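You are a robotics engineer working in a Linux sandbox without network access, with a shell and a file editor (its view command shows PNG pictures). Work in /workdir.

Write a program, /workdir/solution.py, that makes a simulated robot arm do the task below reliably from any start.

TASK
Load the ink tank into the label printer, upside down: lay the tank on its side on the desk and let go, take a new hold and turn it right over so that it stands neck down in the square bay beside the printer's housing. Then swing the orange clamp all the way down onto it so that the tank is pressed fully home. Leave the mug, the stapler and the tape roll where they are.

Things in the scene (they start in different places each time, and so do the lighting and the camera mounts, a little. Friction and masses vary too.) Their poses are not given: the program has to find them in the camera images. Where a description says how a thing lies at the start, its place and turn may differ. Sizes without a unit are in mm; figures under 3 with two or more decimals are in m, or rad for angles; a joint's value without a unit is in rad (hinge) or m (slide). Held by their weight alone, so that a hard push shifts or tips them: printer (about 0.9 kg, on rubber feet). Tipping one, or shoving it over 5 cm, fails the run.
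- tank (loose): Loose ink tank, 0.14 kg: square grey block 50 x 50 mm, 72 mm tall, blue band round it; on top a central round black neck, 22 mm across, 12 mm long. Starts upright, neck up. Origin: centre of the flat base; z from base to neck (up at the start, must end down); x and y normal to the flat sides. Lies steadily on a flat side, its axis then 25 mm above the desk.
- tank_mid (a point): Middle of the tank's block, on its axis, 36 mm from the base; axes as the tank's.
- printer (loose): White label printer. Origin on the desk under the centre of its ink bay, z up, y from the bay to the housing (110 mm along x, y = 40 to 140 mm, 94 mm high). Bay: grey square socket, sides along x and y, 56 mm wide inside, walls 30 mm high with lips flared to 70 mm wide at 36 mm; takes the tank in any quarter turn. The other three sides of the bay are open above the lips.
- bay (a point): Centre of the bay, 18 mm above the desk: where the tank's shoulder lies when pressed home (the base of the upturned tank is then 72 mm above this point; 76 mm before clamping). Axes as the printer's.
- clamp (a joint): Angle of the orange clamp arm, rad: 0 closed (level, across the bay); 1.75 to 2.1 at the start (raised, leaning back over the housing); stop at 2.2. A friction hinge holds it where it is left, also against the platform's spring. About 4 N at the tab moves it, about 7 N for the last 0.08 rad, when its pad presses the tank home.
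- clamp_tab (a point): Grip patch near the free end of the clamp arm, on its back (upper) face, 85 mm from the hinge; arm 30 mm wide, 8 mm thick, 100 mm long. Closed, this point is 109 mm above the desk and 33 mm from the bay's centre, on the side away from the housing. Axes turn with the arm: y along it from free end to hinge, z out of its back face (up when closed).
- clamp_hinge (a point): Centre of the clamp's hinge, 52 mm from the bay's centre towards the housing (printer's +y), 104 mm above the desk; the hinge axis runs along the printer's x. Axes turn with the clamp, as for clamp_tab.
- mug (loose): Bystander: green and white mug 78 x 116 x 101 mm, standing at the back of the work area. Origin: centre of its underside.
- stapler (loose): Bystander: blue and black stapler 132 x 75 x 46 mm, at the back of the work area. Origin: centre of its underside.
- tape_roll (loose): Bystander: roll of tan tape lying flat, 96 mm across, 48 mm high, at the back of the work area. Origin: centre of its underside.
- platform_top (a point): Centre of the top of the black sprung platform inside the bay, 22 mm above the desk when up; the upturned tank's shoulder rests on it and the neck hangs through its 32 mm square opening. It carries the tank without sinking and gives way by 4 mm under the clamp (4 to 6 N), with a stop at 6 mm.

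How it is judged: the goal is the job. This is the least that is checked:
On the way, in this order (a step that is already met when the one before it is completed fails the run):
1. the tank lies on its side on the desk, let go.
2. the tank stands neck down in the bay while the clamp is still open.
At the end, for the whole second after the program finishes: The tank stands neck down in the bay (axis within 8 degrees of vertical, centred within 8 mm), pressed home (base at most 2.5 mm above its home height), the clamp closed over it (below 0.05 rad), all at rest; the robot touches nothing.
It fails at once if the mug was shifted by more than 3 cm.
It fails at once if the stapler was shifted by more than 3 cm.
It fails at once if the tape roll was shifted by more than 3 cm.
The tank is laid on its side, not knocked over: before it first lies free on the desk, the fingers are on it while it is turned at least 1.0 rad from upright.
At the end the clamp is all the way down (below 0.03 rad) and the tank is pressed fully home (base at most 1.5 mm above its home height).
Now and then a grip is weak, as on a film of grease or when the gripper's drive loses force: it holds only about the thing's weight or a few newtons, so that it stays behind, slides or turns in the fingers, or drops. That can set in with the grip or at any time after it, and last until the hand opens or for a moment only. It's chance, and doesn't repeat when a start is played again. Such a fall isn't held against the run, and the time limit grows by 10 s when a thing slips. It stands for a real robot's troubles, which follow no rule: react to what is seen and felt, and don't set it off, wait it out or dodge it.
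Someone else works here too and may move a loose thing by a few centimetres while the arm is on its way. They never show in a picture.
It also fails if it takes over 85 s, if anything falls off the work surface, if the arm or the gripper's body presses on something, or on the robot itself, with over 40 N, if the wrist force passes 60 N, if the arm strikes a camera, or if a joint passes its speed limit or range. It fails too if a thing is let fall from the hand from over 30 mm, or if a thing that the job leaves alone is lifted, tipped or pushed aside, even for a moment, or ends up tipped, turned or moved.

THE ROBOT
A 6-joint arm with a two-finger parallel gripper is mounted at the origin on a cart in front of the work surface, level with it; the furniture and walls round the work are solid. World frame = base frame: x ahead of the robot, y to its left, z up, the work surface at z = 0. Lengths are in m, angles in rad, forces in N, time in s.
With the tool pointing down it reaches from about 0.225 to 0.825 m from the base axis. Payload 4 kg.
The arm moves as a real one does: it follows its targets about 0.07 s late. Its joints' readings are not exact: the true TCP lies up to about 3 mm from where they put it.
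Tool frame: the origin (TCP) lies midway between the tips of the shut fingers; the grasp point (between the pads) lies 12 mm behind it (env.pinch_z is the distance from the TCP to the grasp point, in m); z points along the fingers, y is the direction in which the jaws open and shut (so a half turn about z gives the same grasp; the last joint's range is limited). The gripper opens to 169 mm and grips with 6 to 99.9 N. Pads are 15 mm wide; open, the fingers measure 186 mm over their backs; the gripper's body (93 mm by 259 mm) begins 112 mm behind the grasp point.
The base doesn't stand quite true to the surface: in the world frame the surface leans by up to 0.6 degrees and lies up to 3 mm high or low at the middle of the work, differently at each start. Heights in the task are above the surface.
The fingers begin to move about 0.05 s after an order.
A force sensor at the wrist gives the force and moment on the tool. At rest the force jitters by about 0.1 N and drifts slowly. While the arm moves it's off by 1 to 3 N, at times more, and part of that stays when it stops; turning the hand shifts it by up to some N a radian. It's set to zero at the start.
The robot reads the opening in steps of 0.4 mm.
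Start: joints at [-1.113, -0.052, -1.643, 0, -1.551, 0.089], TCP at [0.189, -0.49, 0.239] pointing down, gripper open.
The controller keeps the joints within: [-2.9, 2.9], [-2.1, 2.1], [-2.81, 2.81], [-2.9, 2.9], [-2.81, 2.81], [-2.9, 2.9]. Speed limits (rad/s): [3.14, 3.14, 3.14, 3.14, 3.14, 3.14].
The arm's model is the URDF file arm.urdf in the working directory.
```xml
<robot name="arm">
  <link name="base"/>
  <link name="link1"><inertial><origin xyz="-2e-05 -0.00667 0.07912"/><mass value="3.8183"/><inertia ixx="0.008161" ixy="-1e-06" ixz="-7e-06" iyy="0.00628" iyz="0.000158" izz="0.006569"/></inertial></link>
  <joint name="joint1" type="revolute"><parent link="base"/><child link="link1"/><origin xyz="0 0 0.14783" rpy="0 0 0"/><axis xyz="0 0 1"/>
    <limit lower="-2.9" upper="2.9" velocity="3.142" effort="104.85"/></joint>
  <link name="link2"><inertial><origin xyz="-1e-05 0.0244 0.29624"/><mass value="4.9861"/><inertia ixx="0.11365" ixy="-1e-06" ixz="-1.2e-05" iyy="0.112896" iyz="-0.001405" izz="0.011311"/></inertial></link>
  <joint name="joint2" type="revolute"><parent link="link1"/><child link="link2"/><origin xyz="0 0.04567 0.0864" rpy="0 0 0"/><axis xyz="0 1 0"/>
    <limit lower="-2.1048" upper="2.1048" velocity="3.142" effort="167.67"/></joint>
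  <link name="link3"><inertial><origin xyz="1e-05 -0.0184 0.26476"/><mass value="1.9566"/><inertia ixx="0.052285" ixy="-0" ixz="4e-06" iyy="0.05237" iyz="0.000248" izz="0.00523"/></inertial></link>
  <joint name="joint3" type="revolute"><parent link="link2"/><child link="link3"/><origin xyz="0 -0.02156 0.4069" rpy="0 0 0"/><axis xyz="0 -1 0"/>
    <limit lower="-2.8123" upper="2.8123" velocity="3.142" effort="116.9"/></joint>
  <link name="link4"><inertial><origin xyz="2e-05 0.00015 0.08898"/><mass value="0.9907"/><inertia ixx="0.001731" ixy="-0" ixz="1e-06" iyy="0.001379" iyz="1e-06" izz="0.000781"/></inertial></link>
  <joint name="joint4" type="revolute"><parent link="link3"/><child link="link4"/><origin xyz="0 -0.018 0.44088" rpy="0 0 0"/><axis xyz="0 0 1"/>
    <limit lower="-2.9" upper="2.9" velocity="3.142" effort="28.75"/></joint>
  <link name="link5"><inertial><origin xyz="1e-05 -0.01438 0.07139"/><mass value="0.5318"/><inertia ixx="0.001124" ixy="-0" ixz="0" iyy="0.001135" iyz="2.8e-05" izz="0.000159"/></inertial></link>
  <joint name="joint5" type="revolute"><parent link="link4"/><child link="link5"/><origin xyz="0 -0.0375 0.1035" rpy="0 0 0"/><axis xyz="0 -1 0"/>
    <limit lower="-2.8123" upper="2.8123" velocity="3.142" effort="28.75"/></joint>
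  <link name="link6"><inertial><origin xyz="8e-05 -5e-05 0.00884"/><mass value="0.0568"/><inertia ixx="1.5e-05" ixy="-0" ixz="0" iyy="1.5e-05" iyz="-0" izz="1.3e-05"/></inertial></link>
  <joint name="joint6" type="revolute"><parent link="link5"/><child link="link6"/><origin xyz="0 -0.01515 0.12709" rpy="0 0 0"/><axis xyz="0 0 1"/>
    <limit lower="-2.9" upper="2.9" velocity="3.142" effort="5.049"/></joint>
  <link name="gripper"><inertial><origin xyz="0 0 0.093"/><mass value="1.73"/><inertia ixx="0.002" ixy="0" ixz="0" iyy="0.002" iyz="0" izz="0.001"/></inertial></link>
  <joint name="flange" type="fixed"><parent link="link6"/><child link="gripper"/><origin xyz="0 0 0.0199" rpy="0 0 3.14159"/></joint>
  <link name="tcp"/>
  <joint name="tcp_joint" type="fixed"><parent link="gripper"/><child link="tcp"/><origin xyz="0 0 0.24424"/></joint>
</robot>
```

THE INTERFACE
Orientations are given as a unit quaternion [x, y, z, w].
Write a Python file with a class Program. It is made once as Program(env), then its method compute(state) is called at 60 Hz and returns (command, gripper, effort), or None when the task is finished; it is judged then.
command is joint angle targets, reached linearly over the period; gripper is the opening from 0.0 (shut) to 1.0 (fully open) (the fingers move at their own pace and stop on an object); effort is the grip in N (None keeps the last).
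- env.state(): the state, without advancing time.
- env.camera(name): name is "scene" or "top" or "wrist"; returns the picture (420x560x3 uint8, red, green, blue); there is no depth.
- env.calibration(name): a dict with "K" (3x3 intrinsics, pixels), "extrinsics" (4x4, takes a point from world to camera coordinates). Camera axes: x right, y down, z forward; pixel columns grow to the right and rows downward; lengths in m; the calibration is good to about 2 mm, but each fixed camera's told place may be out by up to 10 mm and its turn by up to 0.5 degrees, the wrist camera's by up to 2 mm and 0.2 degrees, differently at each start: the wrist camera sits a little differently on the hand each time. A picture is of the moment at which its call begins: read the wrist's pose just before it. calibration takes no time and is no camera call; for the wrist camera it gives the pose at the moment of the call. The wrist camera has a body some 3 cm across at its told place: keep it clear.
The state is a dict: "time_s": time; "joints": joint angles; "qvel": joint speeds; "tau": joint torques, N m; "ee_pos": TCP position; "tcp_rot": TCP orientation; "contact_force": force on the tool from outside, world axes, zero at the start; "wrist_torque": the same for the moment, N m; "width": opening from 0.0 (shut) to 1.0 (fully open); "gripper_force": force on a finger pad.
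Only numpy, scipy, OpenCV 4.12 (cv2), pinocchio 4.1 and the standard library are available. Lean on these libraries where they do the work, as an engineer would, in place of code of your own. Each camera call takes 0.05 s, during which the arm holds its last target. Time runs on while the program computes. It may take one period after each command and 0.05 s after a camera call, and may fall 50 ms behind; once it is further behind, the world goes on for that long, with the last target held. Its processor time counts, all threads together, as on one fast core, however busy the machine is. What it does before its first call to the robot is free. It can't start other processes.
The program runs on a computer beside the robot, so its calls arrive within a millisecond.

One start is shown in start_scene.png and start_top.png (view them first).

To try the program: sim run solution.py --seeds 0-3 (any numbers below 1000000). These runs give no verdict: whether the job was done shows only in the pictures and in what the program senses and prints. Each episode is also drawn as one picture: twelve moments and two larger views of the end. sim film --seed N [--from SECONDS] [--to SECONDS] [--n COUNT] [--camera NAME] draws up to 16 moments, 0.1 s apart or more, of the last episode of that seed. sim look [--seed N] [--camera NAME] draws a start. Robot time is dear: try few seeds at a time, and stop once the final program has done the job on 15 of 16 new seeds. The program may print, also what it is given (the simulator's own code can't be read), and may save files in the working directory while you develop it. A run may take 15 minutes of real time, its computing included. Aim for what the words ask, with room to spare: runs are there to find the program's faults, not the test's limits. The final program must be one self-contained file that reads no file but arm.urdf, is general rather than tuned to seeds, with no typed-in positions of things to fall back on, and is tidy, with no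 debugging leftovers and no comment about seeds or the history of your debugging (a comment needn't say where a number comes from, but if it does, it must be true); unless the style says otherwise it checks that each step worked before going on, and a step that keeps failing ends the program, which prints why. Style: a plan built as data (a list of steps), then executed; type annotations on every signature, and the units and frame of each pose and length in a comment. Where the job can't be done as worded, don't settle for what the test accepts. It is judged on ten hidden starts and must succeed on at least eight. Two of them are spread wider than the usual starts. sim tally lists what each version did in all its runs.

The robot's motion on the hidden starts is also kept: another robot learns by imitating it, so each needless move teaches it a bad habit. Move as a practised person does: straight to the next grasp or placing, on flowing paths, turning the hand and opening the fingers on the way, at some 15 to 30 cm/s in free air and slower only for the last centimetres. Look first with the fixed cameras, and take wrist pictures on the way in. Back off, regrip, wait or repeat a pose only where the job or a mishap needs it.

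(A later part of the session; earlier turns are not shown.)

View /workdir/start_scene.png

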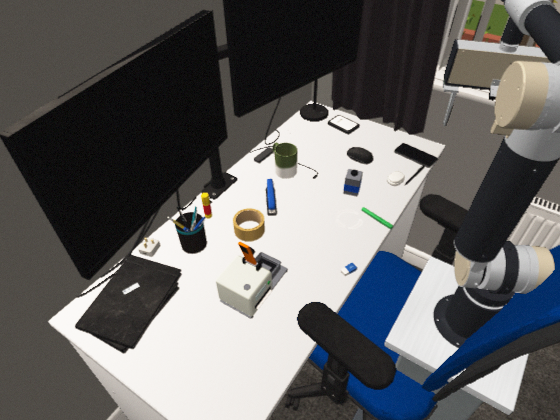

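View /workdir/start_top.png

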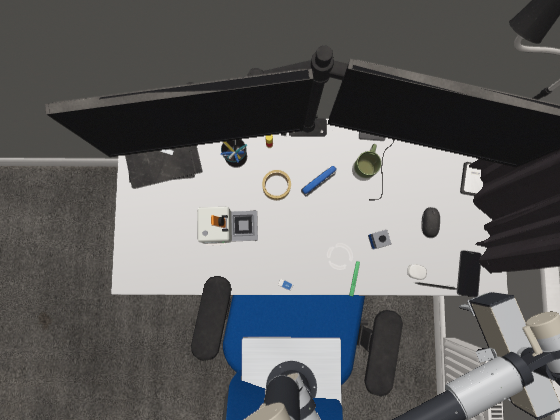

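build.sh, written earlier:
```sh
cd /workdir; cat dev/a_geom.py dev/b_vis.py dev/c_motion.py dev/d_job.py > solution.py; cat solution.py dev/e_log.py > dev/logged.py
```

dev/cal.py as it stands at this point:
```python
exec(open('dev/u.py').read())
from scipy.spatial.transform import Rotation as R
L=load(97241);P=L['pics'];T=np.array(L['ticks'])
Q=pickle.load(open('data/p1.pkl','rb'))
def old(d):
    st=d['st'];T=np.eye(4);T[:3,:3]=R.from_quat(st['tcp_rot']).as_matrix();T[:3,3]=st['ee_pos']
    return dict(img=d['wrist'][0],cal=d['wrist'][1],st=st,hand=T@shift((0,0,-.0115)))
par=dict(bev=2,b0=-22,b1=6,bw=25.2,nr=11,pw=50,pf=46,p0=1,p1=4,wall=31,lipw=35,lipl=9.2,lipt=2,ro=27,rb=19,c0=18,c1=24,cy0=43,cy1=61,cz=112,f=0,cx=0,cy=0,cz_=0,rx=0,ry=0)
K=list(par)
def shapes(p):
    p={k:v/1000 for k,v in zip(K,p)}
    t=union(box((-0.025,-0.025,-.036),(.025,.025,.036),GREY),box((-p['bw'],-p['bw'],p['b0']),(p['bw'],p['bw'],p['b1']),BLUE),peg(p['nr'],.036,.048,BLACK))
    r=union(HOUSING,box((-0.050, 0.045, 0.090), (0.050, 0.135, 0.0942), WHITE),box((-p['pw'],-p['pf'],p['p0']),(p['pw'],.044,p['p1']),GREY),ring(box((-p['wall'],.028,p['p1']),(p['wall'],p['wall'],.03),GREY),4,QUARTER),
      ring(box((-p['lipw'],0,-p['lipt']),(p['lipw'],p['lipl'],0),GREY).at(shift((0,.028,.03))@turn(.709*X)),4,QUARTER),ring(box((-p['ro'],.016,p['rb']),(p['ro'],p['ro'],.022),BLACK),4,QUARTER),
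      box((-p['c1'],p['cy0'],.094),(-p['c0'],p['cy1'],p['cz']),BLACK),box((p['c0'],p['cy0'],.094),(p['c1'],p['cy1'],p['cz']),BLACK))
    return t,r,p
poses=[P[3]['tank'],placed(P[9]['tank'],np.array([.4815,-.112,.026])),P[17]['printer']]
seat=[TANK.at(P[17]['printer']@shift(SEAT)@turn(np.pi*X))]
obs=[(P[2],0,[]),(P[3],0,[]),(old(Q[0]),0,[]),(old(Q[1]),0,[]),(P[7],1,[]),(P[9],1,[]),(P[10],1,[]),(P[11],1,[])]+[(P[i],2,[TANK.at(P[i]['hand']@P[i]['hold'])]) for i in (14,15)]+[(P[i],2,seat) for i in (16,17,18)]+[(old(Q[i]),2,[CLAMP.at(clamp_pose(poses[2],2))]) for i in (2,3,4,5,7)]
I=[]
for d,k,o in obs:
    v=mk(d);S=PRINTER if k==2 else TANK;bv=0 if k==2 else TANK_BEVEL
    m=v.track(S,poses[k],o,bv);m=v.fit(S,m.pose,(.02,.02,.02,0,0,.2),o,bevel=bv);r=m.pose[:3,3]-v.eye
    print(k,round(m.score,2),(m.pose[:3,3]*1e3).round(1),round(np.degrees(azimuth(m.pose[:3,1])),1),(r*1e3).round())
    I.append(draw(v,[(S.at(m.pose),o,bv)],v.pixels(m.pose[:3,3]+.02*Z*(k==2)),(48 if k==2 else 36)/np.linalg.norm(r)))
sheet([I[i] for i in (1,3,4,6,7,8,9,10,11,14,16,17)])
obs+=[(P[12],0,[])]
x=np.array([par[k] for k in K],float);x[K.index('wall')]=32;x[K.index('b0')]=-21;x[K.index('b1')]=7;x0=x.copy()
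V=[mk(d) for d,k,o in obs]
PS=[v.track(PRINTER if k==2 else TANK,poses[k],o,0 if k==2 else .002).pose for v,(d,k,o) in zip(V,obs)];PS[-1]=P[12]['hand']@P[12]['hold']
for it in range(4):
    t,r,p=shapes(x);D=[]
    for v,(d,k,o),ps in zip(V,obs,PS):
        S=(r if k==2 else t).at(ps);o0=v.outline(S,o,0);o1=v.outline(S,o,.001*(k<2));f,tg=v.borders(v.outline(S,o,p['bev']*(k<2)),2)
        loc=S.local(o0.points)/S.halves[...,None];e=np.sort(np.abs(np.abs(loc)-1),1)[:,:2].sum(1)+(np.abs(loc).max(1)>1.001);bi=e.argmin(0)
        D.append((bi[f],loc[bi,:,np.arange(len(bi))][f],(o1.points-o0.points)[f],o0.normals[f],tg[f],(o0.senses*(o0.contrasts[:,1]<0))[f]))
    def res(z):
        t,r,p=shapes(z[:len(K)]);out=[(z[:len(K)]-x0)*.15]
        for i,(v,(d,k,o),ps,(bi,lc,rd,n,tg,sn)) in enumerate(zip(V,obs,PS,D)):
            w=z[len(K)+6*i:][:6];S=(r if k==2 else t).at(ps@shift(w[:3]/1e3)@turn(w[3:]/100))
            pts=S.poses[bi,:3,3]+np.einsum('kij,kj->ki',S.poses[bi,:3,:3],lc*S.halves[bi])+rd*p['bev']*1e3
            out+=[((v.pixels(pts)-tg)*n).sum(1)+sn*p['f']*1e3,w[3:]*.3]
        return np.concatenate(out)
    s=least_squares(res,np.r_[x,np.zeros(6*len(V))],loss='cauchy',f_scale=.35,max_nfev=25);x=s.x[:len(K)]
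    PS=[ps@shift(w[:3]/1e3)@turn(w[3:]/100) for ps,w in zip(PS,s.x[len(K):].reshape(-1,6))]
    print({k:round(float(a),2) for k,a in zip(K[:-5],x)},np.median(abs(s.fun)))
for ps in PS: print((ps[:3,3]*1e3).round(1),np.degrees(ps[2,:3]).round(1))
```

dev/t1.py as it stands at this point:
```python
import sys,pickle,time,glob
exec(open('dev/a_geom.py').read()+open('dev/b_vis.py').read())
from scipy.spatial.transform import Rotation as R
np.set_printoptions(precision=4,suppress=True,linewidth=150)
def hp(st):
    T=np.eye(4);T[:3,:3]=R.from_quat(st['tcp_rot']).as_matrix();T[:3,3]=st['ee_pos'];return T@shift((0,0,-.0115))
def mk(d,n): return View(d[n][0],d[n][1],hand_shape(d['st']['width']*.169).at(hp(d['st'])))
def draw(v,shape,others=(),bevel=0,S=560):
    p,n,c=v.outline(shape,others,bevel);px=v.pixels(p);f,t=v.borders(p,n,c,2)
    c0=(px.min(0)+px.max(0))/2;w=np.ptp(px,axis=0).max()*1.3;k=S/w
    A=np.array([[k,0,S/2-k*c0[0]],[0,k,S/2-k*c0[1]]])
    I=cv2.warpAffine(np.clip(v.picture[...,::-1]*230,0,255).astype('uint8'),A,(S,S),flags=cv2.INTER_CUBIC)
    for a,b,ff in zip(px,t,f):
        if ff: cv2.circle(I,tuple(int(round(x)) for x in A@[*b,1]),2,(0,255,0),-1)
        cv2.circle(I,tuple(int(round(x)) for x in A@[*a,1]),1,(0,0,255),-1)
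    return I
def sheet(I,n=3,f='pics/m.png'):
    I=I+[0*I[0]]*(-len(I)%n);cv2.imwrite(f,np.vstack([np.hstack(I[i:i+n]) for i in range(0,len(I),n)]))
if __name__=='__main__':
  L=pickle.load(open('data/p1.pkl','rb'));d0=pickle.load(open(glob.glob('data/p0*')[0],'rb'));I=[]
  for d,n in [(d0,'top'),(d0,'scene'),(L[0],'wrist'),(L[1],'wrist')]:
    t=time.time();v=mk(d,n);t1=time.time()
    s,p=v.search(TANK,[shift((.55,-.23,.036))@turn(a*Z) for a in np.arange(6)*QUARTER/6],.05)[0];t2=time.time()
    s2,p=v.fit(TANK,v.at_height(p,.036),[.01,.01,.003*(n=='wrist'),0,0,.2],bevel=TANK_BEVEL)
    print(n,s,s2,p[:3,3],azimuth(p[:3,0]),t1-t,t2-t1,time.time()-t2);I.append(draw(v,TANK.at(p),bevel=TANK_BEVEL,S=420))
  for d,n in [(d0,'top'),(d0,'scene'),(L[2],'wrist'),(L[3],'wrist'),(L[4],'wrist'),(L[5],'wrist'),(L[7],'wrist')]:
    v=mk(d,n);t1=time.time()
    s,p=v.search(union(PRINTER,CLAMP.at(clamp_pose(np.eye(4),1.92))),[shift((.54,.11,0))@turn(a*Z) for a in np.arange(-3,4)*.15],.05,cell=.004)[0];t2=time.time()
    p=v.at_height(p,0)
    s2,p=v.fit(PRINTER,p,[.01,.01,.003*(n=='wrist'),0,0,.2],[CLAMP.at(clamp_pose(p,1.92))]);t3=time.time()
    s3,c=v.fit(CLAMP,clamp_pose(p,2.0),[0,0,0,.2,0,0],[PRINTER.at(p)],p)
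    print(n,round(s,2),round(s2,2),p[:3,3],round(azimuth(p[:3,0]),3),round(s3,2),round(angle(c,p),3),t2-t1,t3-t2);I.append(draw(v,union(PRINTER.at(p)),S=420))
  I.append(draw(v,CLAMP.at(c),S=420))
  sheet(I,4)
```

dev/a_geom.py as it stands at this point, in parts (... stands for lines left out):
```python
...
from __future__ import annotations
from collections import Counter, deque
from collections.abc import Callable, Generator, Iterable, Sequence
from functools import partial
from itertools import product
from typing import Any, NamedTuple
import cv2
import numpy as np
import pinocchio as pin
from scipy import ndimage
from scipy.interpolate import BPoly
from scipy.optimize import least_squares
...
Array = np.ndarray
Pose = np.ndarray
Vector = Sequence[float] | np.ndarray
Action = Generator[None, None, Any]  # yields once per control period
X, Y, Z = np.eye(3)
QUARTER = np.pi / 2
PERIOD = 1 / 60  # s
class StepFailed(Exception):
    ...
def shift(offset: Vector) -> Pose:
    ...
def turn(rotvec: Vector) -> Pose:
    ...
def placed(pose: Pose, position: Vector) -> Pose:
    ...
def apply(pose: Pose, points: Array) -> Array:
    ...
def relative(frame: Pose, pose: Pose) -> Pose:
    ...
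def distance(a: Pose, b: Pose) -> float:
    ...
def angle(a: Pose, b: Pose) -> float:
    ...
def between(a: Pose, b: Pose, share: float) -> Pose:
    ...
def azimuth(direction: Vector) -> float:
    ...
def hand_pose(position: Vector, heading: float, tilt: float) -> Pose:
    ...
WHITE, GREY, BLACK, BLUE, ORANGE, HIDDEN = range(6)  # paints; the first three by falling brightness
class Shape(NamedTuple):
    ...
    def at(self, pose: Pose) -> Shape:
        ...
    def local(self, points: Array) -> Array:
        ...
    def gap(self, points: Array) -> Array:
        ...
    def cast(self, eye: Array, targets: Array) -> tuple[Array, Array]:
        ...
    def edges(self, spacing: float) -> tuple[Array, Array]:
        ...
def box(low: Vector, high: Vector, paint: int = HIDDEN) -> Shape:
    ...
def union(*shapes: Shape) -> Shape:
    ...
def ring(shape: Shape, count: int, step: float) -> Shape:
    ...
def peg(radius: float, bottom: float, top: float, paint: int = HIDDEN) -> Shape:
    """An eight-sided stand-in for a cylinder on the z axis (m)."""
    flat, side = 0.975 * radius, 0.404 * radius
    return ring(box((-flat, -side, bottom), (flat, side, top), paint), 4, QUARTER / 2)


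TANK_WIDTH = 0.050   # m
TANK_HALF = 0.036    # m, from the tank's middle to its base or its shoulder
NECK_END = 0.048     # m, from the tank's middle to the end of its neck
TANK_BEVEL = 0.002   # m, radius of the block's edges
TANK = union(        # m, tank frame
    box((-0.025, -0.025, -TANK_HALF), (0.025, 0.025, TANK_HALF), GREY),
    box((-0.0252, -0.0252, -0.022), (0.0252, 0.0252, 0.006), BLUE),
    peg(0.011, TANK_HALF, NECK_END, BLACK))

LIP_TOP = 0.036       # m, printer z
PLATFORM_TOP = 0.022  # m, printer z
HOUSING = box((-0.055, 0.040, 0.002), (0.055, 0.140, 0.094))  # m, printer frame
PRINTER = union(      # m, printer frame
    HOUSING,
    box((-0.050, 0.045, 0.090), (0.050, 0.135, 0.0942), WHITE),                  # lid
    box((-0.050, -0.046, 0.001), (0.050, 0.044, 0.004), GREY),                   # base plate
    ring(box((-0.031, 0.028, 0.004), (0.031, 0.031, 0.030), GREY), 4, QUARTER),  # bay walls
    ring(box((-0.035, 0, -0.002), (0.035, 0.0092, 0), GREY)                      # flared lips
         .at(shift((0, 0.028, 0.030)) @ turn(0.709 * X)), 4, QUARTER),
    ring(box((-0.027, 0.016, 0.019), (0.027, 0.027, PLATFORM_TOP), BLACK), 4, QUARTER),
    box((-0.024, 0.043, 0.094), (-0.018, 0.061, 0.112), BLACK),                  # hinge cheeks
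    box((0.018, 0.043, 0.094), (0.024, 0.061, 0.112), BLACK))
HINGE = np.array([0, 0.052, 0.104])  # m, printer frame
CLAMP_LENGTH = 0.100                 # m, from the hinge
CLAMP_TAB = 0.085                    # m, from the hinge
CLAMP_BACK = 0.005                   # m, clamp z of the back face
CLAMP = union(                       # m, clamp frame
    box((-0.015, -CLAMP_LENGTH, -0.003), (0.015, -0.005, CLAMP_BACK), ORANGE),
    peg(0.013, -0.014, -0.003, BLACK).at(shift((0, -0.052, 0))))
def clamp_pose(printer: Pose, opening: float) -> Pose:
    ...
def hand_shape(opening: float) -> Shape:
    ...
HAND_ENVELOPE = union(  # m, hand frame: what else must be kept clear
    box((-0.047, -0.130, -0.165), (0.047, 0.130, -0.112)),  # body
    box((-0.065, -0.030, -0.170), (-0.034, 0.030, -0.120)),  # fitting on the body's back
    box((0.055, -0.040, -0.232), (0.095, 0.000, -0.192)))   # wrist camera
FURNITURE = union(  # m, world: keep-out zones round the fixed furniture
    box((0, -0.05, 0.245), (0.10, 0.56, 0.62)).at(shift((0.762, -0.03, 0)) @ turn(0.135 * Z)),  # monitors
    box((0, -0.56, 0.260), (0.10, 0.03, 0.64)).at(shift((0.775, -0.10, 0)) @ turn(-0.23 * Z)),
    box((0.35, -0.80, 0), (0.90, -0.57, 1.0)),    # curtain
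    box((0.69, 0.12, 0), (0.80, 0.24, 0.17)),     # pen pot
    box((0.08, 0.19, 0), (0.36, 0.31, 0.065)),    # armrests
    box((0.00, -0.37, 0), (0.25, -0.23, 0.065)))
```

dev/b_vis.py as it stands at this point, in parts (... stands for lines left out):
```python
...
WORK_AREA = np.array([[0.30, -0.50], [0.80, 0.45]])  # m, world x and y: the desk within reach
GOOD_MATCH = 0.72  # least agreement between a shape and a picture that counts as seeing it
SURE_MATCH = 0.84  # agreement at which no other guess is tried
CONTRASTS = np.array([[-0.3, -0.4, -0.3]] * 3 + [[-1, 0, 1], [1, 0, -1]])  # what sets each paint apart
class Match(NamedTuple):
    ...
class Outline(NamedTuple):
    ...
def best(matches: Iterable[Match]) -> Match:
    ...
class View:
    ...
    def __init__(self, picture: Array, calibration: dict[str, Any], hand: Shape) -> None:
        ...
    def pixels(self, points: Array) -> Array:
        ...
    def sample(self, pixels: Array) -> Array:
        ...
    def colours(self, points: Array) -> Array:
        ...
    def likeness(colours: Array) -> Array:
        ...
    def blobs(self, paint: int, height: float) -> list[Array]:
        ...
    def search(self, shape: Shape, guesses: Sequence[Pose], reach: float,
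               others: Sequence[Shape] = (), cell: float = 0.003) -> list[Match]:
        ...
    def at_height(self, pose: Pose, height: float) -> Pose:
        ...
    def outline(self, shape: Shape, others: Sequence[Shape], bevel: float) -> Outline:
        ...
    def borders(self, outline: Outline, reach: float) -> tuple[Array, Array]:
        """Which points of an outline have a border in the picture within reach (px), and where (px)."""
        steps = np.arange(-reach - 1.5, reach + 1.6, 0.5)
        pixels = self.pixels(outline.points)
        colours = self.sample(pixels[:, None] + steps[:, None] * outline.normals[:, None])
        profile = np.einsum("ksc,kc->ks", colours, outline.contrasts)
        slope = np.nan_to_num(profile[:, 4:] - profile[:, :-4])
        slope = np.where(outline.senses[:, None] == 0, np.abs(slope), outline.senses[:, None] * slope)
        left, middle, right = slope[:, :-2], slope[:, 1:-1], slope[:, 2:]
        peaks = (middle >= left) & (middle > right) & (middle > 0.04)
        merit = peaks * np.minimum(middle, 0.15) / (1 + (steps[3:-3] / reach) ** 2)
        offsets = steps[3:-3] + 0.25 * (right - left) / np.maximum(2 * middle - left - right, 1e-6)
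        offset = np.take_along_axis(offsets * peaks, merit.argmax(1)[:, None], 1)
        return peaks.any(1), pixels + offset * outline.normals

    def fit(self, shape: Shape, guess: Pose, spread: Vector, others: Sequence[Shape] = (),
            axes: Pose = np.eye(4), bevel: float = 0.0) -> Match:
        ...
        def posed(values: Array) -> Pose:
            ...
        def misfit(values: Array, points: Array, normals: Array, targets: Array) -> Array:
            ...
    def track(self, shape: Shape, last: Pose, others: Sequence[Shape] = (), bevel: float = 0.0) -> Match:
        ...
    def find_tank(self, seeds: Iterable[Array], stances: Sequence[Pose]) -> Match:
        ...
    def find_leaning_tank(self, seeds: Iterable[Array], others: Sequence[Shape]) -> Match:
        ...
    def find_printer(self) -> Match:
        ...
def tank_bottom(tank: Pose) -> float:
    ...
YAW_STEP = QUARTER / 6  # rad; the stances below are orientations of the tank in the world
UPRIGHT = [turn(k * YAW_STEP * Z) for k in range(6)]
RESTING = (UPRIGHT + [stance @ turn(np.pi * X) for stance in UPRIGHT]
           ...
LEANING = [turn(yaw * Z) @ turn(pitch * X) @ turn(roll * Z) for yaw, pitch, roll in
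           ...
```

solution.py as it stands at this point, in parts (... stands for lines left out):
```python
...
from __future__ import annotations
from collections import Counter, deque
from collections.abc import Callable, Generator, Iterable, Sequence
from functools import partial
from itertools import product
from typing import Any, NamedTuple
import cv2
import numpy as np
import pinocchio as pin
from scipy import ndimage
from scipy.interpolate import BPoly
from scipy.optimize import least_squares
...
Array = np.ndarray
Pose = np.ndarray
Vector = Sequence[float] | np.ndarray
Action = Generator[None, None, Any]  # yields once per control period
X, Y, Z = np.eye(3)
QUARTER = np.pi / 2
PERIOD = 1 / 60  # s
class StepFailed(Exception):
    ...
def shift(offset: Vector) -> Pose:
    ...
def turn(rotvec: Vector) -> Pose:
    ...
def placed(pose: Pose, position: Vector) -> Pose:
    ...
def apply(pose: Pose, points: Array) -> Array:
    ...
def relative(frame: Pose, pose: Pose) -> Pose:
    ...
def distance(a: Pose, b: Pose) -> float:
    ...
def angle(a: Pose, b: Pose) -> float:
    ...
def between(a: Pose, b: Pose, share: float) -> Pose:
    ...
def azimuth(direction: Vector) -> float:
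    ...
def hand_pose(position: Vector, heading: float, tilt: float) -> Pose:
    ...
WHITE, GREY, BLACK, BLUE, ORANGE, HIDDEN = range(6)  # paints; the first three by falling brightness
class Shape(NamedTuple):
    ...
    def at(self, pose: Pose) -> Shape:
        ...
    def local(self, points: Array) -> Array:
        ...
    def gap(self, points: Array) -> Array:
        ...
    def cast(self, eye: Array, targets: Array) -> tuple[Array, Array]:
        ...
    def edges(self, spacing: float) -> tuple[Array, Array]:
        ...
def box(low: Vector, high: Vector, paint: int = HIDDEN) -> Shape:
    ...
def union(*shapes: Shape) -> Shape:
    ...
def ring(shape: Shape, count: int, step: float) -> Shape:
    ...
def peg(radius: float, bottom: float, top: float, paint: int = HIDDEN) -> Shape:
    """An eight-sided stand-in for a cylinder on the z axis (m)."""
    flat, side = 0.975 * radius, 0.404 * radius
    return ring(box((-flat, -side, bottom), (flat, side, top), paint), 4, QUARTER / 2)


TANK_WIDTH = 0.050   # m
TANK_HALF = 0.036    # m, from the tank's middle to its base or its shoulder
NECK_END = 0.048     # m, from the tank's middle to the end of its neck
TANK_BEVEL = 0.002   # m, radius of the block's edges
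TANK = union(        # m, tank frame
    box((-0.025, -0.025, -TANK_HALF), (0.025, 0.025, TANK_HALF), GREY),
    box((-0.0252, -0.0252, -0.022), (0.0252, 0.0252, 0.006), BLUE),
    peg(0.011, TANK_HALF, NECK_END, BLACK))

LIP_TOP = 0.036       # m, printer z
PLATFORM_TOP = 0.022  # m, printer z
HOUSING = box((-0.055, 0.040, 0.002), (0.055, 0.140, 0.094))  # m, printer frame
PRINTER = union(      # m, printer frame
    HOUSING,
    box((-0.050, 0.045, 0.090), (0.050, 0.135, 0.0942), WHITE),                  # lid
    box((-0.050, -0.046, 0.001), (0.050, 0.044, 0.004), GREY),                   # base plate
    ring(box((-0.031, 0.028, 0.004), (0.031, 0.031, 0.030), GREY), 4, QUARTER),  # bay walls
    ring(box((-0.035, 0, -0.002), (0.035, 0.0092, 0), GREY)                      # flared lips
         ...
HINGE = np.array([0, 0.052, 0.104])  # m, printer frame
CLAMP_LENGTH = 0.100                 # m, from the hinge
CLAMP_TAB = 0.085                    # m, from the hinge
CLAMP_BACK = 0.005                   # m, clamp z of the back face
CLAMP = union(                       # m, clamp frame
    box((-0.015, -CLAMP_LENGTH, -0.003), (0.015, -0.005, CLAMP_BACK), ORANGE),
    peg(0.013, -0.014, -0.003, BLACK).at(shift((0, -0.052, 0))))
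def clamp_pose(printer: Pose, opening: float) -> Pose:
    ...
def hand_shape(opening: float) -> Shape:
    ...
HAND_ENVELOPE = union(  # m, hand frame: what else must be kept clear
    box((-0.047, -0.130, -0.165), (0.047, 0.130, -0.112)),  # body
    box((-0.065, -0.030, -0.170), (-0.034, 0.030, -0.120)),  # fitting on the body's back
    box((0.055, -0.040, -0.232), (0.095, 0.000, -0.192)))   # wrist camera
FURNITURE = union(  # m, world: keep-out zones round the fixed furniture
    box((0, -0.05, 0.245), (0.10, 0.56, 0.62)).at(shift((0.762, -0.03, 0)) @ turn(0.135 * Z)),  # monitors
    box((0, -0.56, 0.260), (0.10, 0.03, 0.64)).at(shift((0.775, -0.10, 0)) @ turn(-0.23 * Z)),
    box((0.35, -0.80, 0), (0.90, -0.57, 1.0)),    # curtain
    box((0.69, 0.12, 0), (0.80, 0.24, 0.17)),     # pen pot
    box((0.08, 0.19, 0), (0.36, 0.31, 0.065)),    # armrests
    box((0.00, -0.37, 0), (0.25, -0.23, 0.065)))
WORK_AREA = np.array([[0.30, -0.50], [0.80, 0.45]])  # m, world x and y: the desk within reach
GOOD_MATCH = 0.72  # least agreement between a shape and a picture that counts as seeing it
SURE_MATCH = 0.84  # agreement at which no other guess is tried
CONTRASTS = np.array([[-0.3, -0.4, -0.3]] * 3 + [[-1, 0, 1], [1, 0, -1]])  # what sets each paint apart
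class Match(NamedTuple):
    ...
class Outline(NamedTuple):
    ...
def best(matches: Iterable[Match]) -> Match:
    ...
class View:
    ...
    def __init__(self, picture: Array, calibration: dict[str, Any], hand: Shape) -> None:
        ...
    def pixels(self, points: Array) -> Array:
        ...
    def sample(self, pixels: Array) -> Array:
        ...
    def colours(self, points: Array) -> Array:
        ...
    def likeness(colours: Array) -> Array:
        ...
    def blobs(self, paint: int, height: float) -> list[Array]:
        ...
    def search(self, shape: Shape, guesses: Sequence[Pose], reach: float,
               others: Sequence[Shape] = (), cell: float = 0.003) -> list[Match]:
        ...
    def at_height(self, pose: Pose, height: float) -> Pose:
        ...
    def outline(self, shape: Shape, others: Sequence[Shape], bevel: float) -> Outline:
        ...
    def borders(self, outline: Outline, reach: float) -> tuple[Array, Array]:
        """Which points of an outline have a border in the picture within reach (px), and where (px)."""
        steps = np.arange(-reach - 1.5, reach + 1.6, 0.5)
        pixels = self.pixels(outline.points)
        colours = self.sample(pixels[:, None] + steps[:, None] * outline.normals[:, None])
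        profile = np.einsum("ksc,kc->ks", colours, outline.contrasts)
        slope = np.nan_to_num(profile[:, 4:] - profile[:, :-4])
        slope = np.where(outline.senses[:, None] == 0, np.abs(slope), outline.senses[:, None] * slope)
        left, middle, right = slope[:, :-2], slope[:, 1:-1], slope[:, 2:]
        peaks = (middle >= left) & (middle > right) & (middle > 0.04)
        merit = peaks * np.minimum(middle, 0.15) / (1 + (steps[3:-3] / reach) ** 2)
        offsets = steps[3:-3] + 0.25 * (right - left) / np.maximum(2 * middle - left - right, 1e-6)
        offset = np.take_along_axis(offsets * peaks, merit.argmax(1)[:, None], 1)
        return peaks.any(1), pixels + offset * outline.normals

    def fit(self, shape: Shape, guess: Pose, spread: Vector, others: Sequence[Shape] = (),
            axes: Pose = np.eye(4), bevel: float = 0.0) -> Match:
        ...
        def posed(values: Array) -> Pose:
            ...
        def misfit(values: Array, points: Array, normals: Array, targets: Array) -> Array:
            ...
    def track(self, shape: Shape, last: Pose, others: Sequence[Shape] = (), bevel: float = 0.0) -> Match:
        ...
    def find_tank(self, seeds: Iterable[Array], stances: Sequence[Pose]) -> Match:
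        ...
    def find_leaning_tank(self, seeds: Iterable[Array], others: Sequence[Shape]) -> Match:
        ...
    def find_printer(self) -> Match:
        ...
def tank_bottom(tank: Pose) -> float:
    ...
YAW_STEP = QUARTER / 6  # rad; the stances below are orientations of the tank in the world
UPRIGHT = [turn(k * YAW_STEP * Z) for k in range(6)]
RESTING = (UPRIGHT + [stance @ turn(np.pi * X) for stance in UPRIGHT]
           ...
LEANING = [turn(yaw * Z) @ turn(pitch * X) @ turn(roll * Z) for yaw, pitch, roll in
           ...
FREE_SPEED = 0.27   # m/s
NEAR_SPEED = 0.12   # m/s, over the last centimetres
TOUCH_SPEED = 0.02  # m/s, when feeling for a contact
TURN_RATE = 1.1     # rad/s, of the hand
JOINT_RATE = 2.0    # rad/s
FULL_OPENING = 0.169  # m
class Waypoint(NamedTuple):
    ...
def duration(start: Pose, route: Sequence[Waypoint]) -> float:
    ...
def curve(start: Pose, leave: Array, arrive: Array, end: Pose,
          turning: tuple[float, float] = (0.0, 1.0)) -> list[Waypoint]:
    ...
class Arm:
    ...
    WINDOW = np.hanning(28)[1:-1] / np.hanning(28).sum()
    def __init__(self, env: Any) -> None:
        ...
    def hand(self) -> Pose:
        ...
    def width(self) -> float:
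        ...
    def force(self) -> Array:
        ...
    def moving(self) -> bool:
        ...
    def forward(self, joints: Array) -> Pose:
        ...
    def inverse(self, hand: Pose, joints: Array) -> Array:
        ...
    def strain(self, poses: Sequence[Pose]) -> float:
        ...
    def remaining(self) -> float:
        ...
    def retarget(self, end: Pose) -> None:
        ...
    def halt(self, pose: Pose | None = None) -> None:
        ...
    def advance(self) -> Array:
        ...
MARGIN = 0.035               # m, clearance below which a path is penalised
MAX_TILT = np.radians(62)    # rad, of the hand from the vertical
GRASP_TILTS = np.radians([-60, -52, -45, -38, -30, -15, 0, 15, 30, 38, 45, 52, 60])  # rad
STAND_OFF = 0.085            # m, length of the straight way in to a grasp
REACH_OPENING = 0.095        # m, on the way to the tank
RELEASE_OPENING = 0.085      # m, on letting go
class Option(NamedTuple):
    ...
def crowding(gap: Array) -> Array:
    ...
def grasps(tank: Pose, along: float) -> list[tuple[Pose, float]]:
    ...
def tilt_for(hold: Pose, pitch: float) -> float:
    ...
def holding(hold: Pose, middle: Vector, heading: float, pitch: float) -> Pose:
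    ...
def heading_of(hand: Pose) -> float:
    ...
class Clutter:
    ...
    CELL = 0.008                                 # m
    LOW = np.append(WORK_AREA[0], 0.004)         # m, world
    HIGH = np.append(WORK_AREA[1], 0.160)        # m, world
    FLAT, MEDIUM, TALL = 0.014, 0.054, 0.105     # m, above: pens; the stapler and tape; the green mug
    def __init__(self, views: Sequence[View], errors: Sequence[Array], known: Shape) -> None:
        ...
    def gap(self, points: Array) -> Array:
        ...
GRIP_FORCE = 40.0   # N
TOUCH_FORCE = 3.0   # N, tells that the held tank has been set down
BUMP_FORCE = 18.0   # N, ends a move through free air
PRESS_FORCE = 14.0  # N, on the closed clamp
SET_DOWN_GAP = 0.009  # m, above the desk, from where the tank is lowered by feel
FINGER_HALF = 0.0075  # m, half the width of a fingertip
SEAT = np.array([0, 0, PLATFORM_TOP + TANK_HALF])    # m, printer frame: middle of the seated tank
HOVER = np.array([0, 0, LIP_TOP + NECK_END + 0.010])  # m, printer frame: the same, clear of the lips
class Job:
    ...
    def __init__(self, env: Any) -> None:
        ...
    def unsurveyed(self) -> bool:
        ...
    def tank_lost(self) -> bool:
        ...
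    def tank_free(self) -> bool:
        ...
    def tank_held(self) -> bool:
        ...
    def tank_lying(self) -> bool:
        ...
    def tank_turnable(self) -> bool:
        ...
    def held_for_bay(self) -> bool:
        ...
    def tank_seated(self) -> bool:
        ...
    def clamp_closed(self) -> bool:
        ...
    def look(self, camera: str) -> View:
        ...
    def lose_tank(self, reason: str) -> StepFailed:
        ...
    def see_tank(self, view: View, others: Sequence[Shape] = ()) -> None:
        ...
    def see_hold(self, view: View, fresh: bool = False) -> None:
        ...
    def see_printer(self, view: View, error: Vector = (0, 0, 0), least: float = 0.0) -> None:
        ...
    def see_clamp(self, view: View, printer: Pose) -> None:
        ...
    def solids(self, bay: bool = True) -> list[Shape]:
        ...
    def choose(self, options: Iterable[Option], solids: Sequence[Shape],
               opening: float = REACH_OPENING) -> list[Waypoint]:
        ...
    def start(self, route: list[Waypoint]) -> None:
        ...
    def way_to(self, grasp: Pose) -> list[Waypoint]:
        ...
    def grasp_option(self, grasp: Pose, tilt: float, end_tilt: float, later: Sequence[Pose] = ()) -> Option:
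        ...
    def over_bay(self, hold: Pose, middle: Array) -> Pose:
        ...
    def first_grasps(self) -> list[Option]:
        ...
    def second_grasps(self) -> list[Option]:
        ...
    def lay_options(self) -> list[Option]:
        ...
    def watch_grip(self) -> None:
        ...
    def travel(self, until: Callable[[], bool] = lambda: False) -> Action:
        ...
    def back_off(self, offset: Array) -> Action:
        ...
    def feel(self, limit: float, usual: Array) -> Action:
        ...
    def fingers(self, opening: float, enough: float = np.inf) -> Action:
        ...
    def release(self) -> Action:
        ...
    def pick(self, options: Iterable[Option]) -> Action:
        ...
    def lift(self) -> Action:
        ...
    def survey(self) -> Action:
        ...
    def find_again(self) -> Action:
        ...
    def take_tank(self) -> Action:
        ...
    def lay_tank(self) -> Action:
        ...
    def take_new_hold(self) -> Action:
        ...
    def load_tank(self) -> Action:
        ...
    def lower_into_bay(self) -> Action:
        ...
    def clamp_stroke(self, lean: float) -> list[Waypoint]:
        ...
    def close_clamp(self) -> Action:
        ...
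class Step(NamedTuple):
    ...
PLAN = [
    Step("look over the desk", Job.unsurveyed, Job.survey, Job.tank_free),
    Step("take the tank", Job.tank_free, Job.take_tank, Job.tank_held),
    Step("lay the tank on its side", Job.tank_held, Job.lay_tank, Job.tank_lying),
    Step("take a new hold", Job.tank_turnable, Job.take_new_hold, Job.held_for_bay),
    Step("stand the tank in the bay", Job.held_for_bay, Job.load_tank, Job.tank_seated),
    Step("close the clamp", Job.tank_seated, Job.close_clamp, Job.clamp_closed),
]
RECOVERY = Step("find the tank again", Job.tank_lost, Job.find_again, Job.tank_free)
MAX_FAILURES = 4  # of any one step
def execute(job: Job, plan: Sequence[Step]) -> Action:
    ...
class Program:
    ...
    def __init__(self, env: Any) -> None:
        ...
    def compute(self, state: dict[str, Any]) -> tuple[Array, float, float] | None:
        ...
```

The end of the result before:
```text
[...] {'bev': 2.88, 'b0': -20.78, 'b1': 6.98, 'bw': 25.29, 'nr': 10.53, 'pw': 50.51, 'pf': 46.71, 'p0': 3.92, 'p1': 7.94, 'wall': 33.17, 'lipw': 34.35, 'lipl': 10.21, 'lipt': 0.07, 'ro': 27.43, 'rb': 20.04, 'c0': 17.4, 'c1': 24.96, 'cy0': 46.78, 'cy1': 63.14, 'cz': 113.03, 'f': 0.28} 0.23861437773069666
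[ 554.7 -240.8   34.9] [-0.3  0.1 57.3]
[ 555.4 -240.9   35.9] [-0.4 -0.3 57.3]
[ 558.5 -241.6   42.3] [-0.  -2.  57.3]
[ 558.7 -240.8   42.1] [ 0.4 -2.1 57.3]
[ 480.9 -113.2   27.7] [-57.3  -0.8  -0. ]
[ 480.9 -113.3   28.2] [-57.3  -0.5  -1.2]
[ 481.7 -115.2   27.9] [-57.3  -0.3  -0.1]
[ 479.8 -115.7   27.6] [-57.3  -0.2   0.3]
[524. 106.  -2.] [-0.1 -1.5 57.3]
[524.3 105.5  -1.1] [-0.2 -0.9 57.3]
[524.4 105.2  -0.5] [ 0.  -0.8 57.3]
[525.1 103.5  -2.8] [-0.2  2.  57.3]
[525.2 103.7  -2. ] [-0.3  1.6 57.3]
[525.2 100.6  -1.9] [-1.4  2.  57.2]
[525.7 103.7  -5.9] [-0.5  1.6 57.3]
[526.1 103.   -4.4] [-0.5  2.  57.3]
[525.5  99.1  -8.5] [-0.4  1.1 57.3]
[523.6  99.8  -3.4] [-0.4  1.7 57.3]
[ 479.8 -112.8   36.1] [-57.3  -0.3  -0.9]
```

```bash
cd /workdir; python - <<'E'
c=open('dev/cal.py').read()
c=c.replace("x0=x.copy()","[x.__setitem__(K.index(k),v) for k,v in dict(p0=4,p1=8,wall=33,lipt=.5,lipl=10,lipw=34.5,c0=17.5,c1=25,cy0=46,cy1=63,cz=113,bev=3,b0=-20).items()];x0=x.copy();W=np.array([30 if k in('bw','ro') else .3 for k in K])").replace("-x0)*.15","-x0)*W").replace("w[3:]*.3]","10*(ps@turn(w[3:]/100))[2,[1,2] if (k==1 or i==len(V)-1) else [0,1]]*np.ones((30,1))]").replace("np.concatenate(out)","np.concatenate([a.ravel() for a in out])").replace("range(4):\n    t,r","range(3):\n    t,r")
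open('dev/cal.py','w').write(c)
a=open('dev/a_geom.py').read()
a=a.replace("(-0.050, -0.046, 0.001), (0.050, 0.044, 0.004)","(-0.050, -0.046, 0.004), (0.050, 0.044, 0.008)").replace("(-0.031, 0.028, 0.004), (0.031, 0.031, 0.030)","(-0.033, 0.028, 0.008), (0.033, 0.033, 0.030)").replace("-0.022), (0.0252, 0.0252, 0.006)","-0.020), (0.0252, 0.0252, 0.007)").replace("TANK_BEVEL = 0.002","TANK_BEVEL = 0.003")
open('dev/a_geom.py','w').write(a)
E
sh dev/build.sh; OMP_NUM_THREADS=1 python dev/cal.py | tail -21;  sed -i 's/"ksc,kc->ks", colours,/"ksc,kc->ks", colours**2,/' solution.py;  OMP_NUM_THREADS=1 python dev/cal.py | tail -21
```

```text
{'bev': 2.6, 'b0': -20.0, 'b1': 7.0, 'bw': 25.28, 'nr': 10.61, 'pw': 50.66, 'pf': 46.29, 'p0': 3.79, 'p1': 7.86, 'wall': 33.12, 'lipw': 33.63, 'lipl': 10.28, 'lipt': 0.06, 'ro': 29.15, 'rb': 20.66, 'c0': 17.41, 'c1': 25.2, 'cy0': 46.16, 'cy1': 62.56, 'cz': 113.43, 'f': 0.38} 0.1646508160770382
{'bev': 2.51, 'b0': -19.38, 'b1': 7.52, 'bw': 24.95, 'nr': 10.61, 'pw': 50.44, 'pf': 46.13, 'p0': 4.09, 'p1': 8.09, 'wall': 32.98, 'lipw': 33.66, 'lipl': 10.15, 'lipt': 0.06, 'ro': 27.0, 'rb': 20.44, 'c0': 17.34, 'c1': 25.06, 'cy0': 45.8, 'cy1': 62.23, 'cz': 113.01, 'f': 0.35} 0.15865204720973564
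[ 554.7 -240.9   34.7] [-0.3 -0.1 57.3]
[ 555.5 -241.    35.2] [-0.4 -0.4 57.3]
[ 558.8 -245.    39.3] [-0.2 -0.7 57.3]
[ 559.1 -244.4   39.1] [-0.  -0.9 57.3]
[ 480.8 -113.1   27.8] [-57.3  -0.5  -0.1]
[ 480.6 -113.1   27.9] [-57.3  -0.4  -0.2]
[ 481.6 -114.9   26.4] [-57.3   0.    0.1]
[ 479.7 -115.8   26.9] [-57.3  -0.    0.2]
[524.  105.4  -1.3] [-0.  -0.5 57.3]
[524.1 104.4  -0.6] [-0.3 -0.9 57.3]
[523.8 105.    4.1] [-0.6 -0.1 57.3]
[524.8 102.   -2. ] [-0.1  0.4 57.3]
[525.  102.3  -1.2] [-0.3  0.3 57.3]
[524.8  99.4  -0.6] [-0.9  0.7 57.3]
[525.1 102.2  -4.5] [-0.5  0.4 57.3]
[525.7 101.5  -3.8] [-0.3  0.2 57.3]
[525.1  98.5  -7. ] [-0.4  0.2 57.3]
[523.5  98.9  -2.4] [-0.3  0.6 57.3]
[ 479.7 -113.1   35.3] [-57.3  -0.3  -0.6]
{'bev': 2.1, 'b0': -19.5, 'b1': 7.75, 'bw': 25.2, 'nr': 10.66, 'pw': 50.06, 'pf': 45.77, 'p0': 3.21, 'p1': 7.55, 'wall': 33.03, 'lipw': 33.64, 'lipl': 10.18, 'lipt': 0.04, 'ro': 27.0, 'rb': 19.11, 'c0': 17.15, 'c1': 25.2, 'cy0': 46.29, 'cy1': 61.93, 'cz': 112.02, 'f': 0.01} 0.12898768382901857
{'bev': 2.04, 'b0': -19.51, 'b1': 7.75, 'bw': 25.2, 'nr': 10.68, 'pw': 50.05, 'pf': 45.74, 'p0': 3.45, 'p1': 7.81, 'wall': 33.03, 'lipw': 33.69, 'lipl': 10.18, 'lipt': 0.05, 'ro': 27.0, 'rb': 18.94, 'c0': 17.0, 'c1': 25.04, 'cy0': 44.76, 'cy1': 61.19, 'cz': 113.22, 'f': 0.01} 0.13733448152885605
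[ 555.  -240.8   33.3] [-0.4  0.1 57.3]
[ 555.8 -240.9   34.2] [-0.5 -0.1 57.3]
[ 558.8 -245.2   39.2] [-0.4 -0.5 57.3]
[ 559.3 -245.2   38.6] [-0.5 -0.3 57.3]
[ 480.7 -112.5   27.9] [-57.3  -0.4  -0.5]
[ 480.8 -111.7   27.4] [-57.3  -0.4  -0.3]
[ 481.6 -114.7   25.6] [-57.3  -0.2   0.5]
[ 479.4 -116.2   25.7] [-57.3  -0.1   0.4]
[523.8 104.5  -0.1] [-0.2 -0.3 57.3]
[524.  103.8   0.3] [-0.2 -0.8 57.3]
[523.8 104.7   4.3] [-0.5 -0.1 57.3]
[524.7 101.3  -0.2] [-0.1  0.1 57.3]
[525.  102.    0.2] [-0.2  0.4 57.3]
[524.7  99.1   0.5] [-0.9  0.6 57.3]
[525.  101.7  -2.7] [-0.3  0.6 57.3]
[525.7 101.6  -2.3] [-0.2  0.5 57.3]
[525.   98.2  -4.9] [-0.2 -0.2 57.3]
[523.5  98.6  -0.2] [-0.4  0.4 57.3]
[ 479.5 -113.4   34.2] [-57.3  -0.2  -0.6]
```

```bash
cd /workdir; python - <<'E'
a=open('dev/a_geom.py').read()
a=a.replace("-0.020), (0.0252, 0.0252, 0.007)","-0.0196), (0.0252, 0.0252, 0.0078)").replace("TANK_BEVEL = 0.003","TANK_BEVEL = 0.002").replace("(-0.035, 0, -0.002), (0.035, 0.0092, 0)","(-0.034, 0, -0.0003), (0.034, 0.010, 0)").replace("(-0.024, 0.043, 0.094), (-0.018, 0.061, 0.112)","(-0.025, 0.044, 0.094), (-0.017, 0.061, 0.113)").replace("(0.018, 0.043, 0.094), (0.024, 0.061, 0.112)","(0.017, 0.044, 0.094), (0.025, 0.061, 0.113)")
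open('dev/a_geom.py','w').write(a)
b=open('dev/b_vis.py').read()
b=b.replace('colours, outline.contrasts)','colours ** 2, outline.contrasts)  # blur is even in linear light').replace("middle > 0.04","middle > 0.03")
open('dev/b_vis.py','w').write(b)
E
sh dev/build.sh; cat > dev/t2.py <<'E'
exec(open('dev/u.py').read())
L=load(97241);P=L['pics'];I=[]
for i in (11,12,14,15):
    d=P[i];v=mk(d);h=d['hand'];m=v.fit(TANK,h@P[12]['hold'],(0.005, 0.002, 0.005, 0, 0.15, 0),axes=h,bevel=.002);H=relative(h,m.pose)
    print(i,m.score,H[:3,3]*1e3,np.degrees(tilt_for(H,0)))
    if i==12:H0=H
    if i>12:
        p=v.track(PRINTER,P[17]['printer'],[TANK.at(m.pose)]);end=placed(P[16]['hand'],np.array([.5259,.1058,.0735]))
        print('  ',p.score,p.pose[:3,3]*1e3,relative(p.pose,end@H0)[:3])
        I.append(draw(v,[(TANK.at(m.pose),[],.002),(PRINTER.at(p.pose),[TANK.at(m.pose)],0)],(310,190),240,800))
for i in (16,17,18):
    d=P[i];v=mk(d);p=v.track(PRINTER,d['printer'],[TANK.at(d['printer']@shift(SEAT))]);m=v.track(TANK,p.pose@shift(SEAT)@turn(np.pi*X),[PRINTER.at(p.pose)],.002)
    print(i,p.score,p.pose[:3,3],m.score,relative(p.pose,m.pose)[:3,3]*1e3)
    if i<18:I.append(draw(v,[(TANK.at(m.pose),[PRINTER.at(p.pose)],.002),(PRINTER.at(p.pose),[TANK.at(m.pose)],0)],(310,190),240,800))
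sheet(I,2)
E
python dev/t2.py
```

View /workdir/pics/m.png

```text
11 0.9228640228145906 [6.0896 1.3577 2.1713] -52.30783185940674
12 0.9277949043760673 [6.0475 1.3544 2.185 ] -52.268974234370695
14 0.8093156001708344 [6.3466 1.253  1.698 ] -52.05255375492438
   0.9449036065707918 [523.8408 104.2979   0.3735] [[ 0.0033  1.     -0.0043  0.0003]
 [ 0.9986 -0.0036 -0.0534 -0.0004]
 [-0.0534 -0.0041 -0.9986  0.0671]]
15 0.7672683158708072 [5.9504 0.988  0.1707] -50.087806003287135
   0.8947958712949311 [524.1877 103.8457   0.9301] [[-0.0004  1.     -0.0041 -0.0002]
 [ 0.9986  0.0002 -0.0534  0.    ]
 [-0.0534 -0.0041 -0.9986  0.0666]]
16 0.8985789057528615 [0.5241 0.1032 0.002 ] 0.8478884620313958 [ 1.0024 -0.8503 59.8026]
17 0.8671975196605246 [0.5248 0.101  0.0004] 0.6599758507142036 [-9.1743  1.9755 55.8506]
18 0.8871332651891756 [0.525  0.1014 0.001 ] 0.7350312369724004 [-7.4595  2.2804 55.0562]
```

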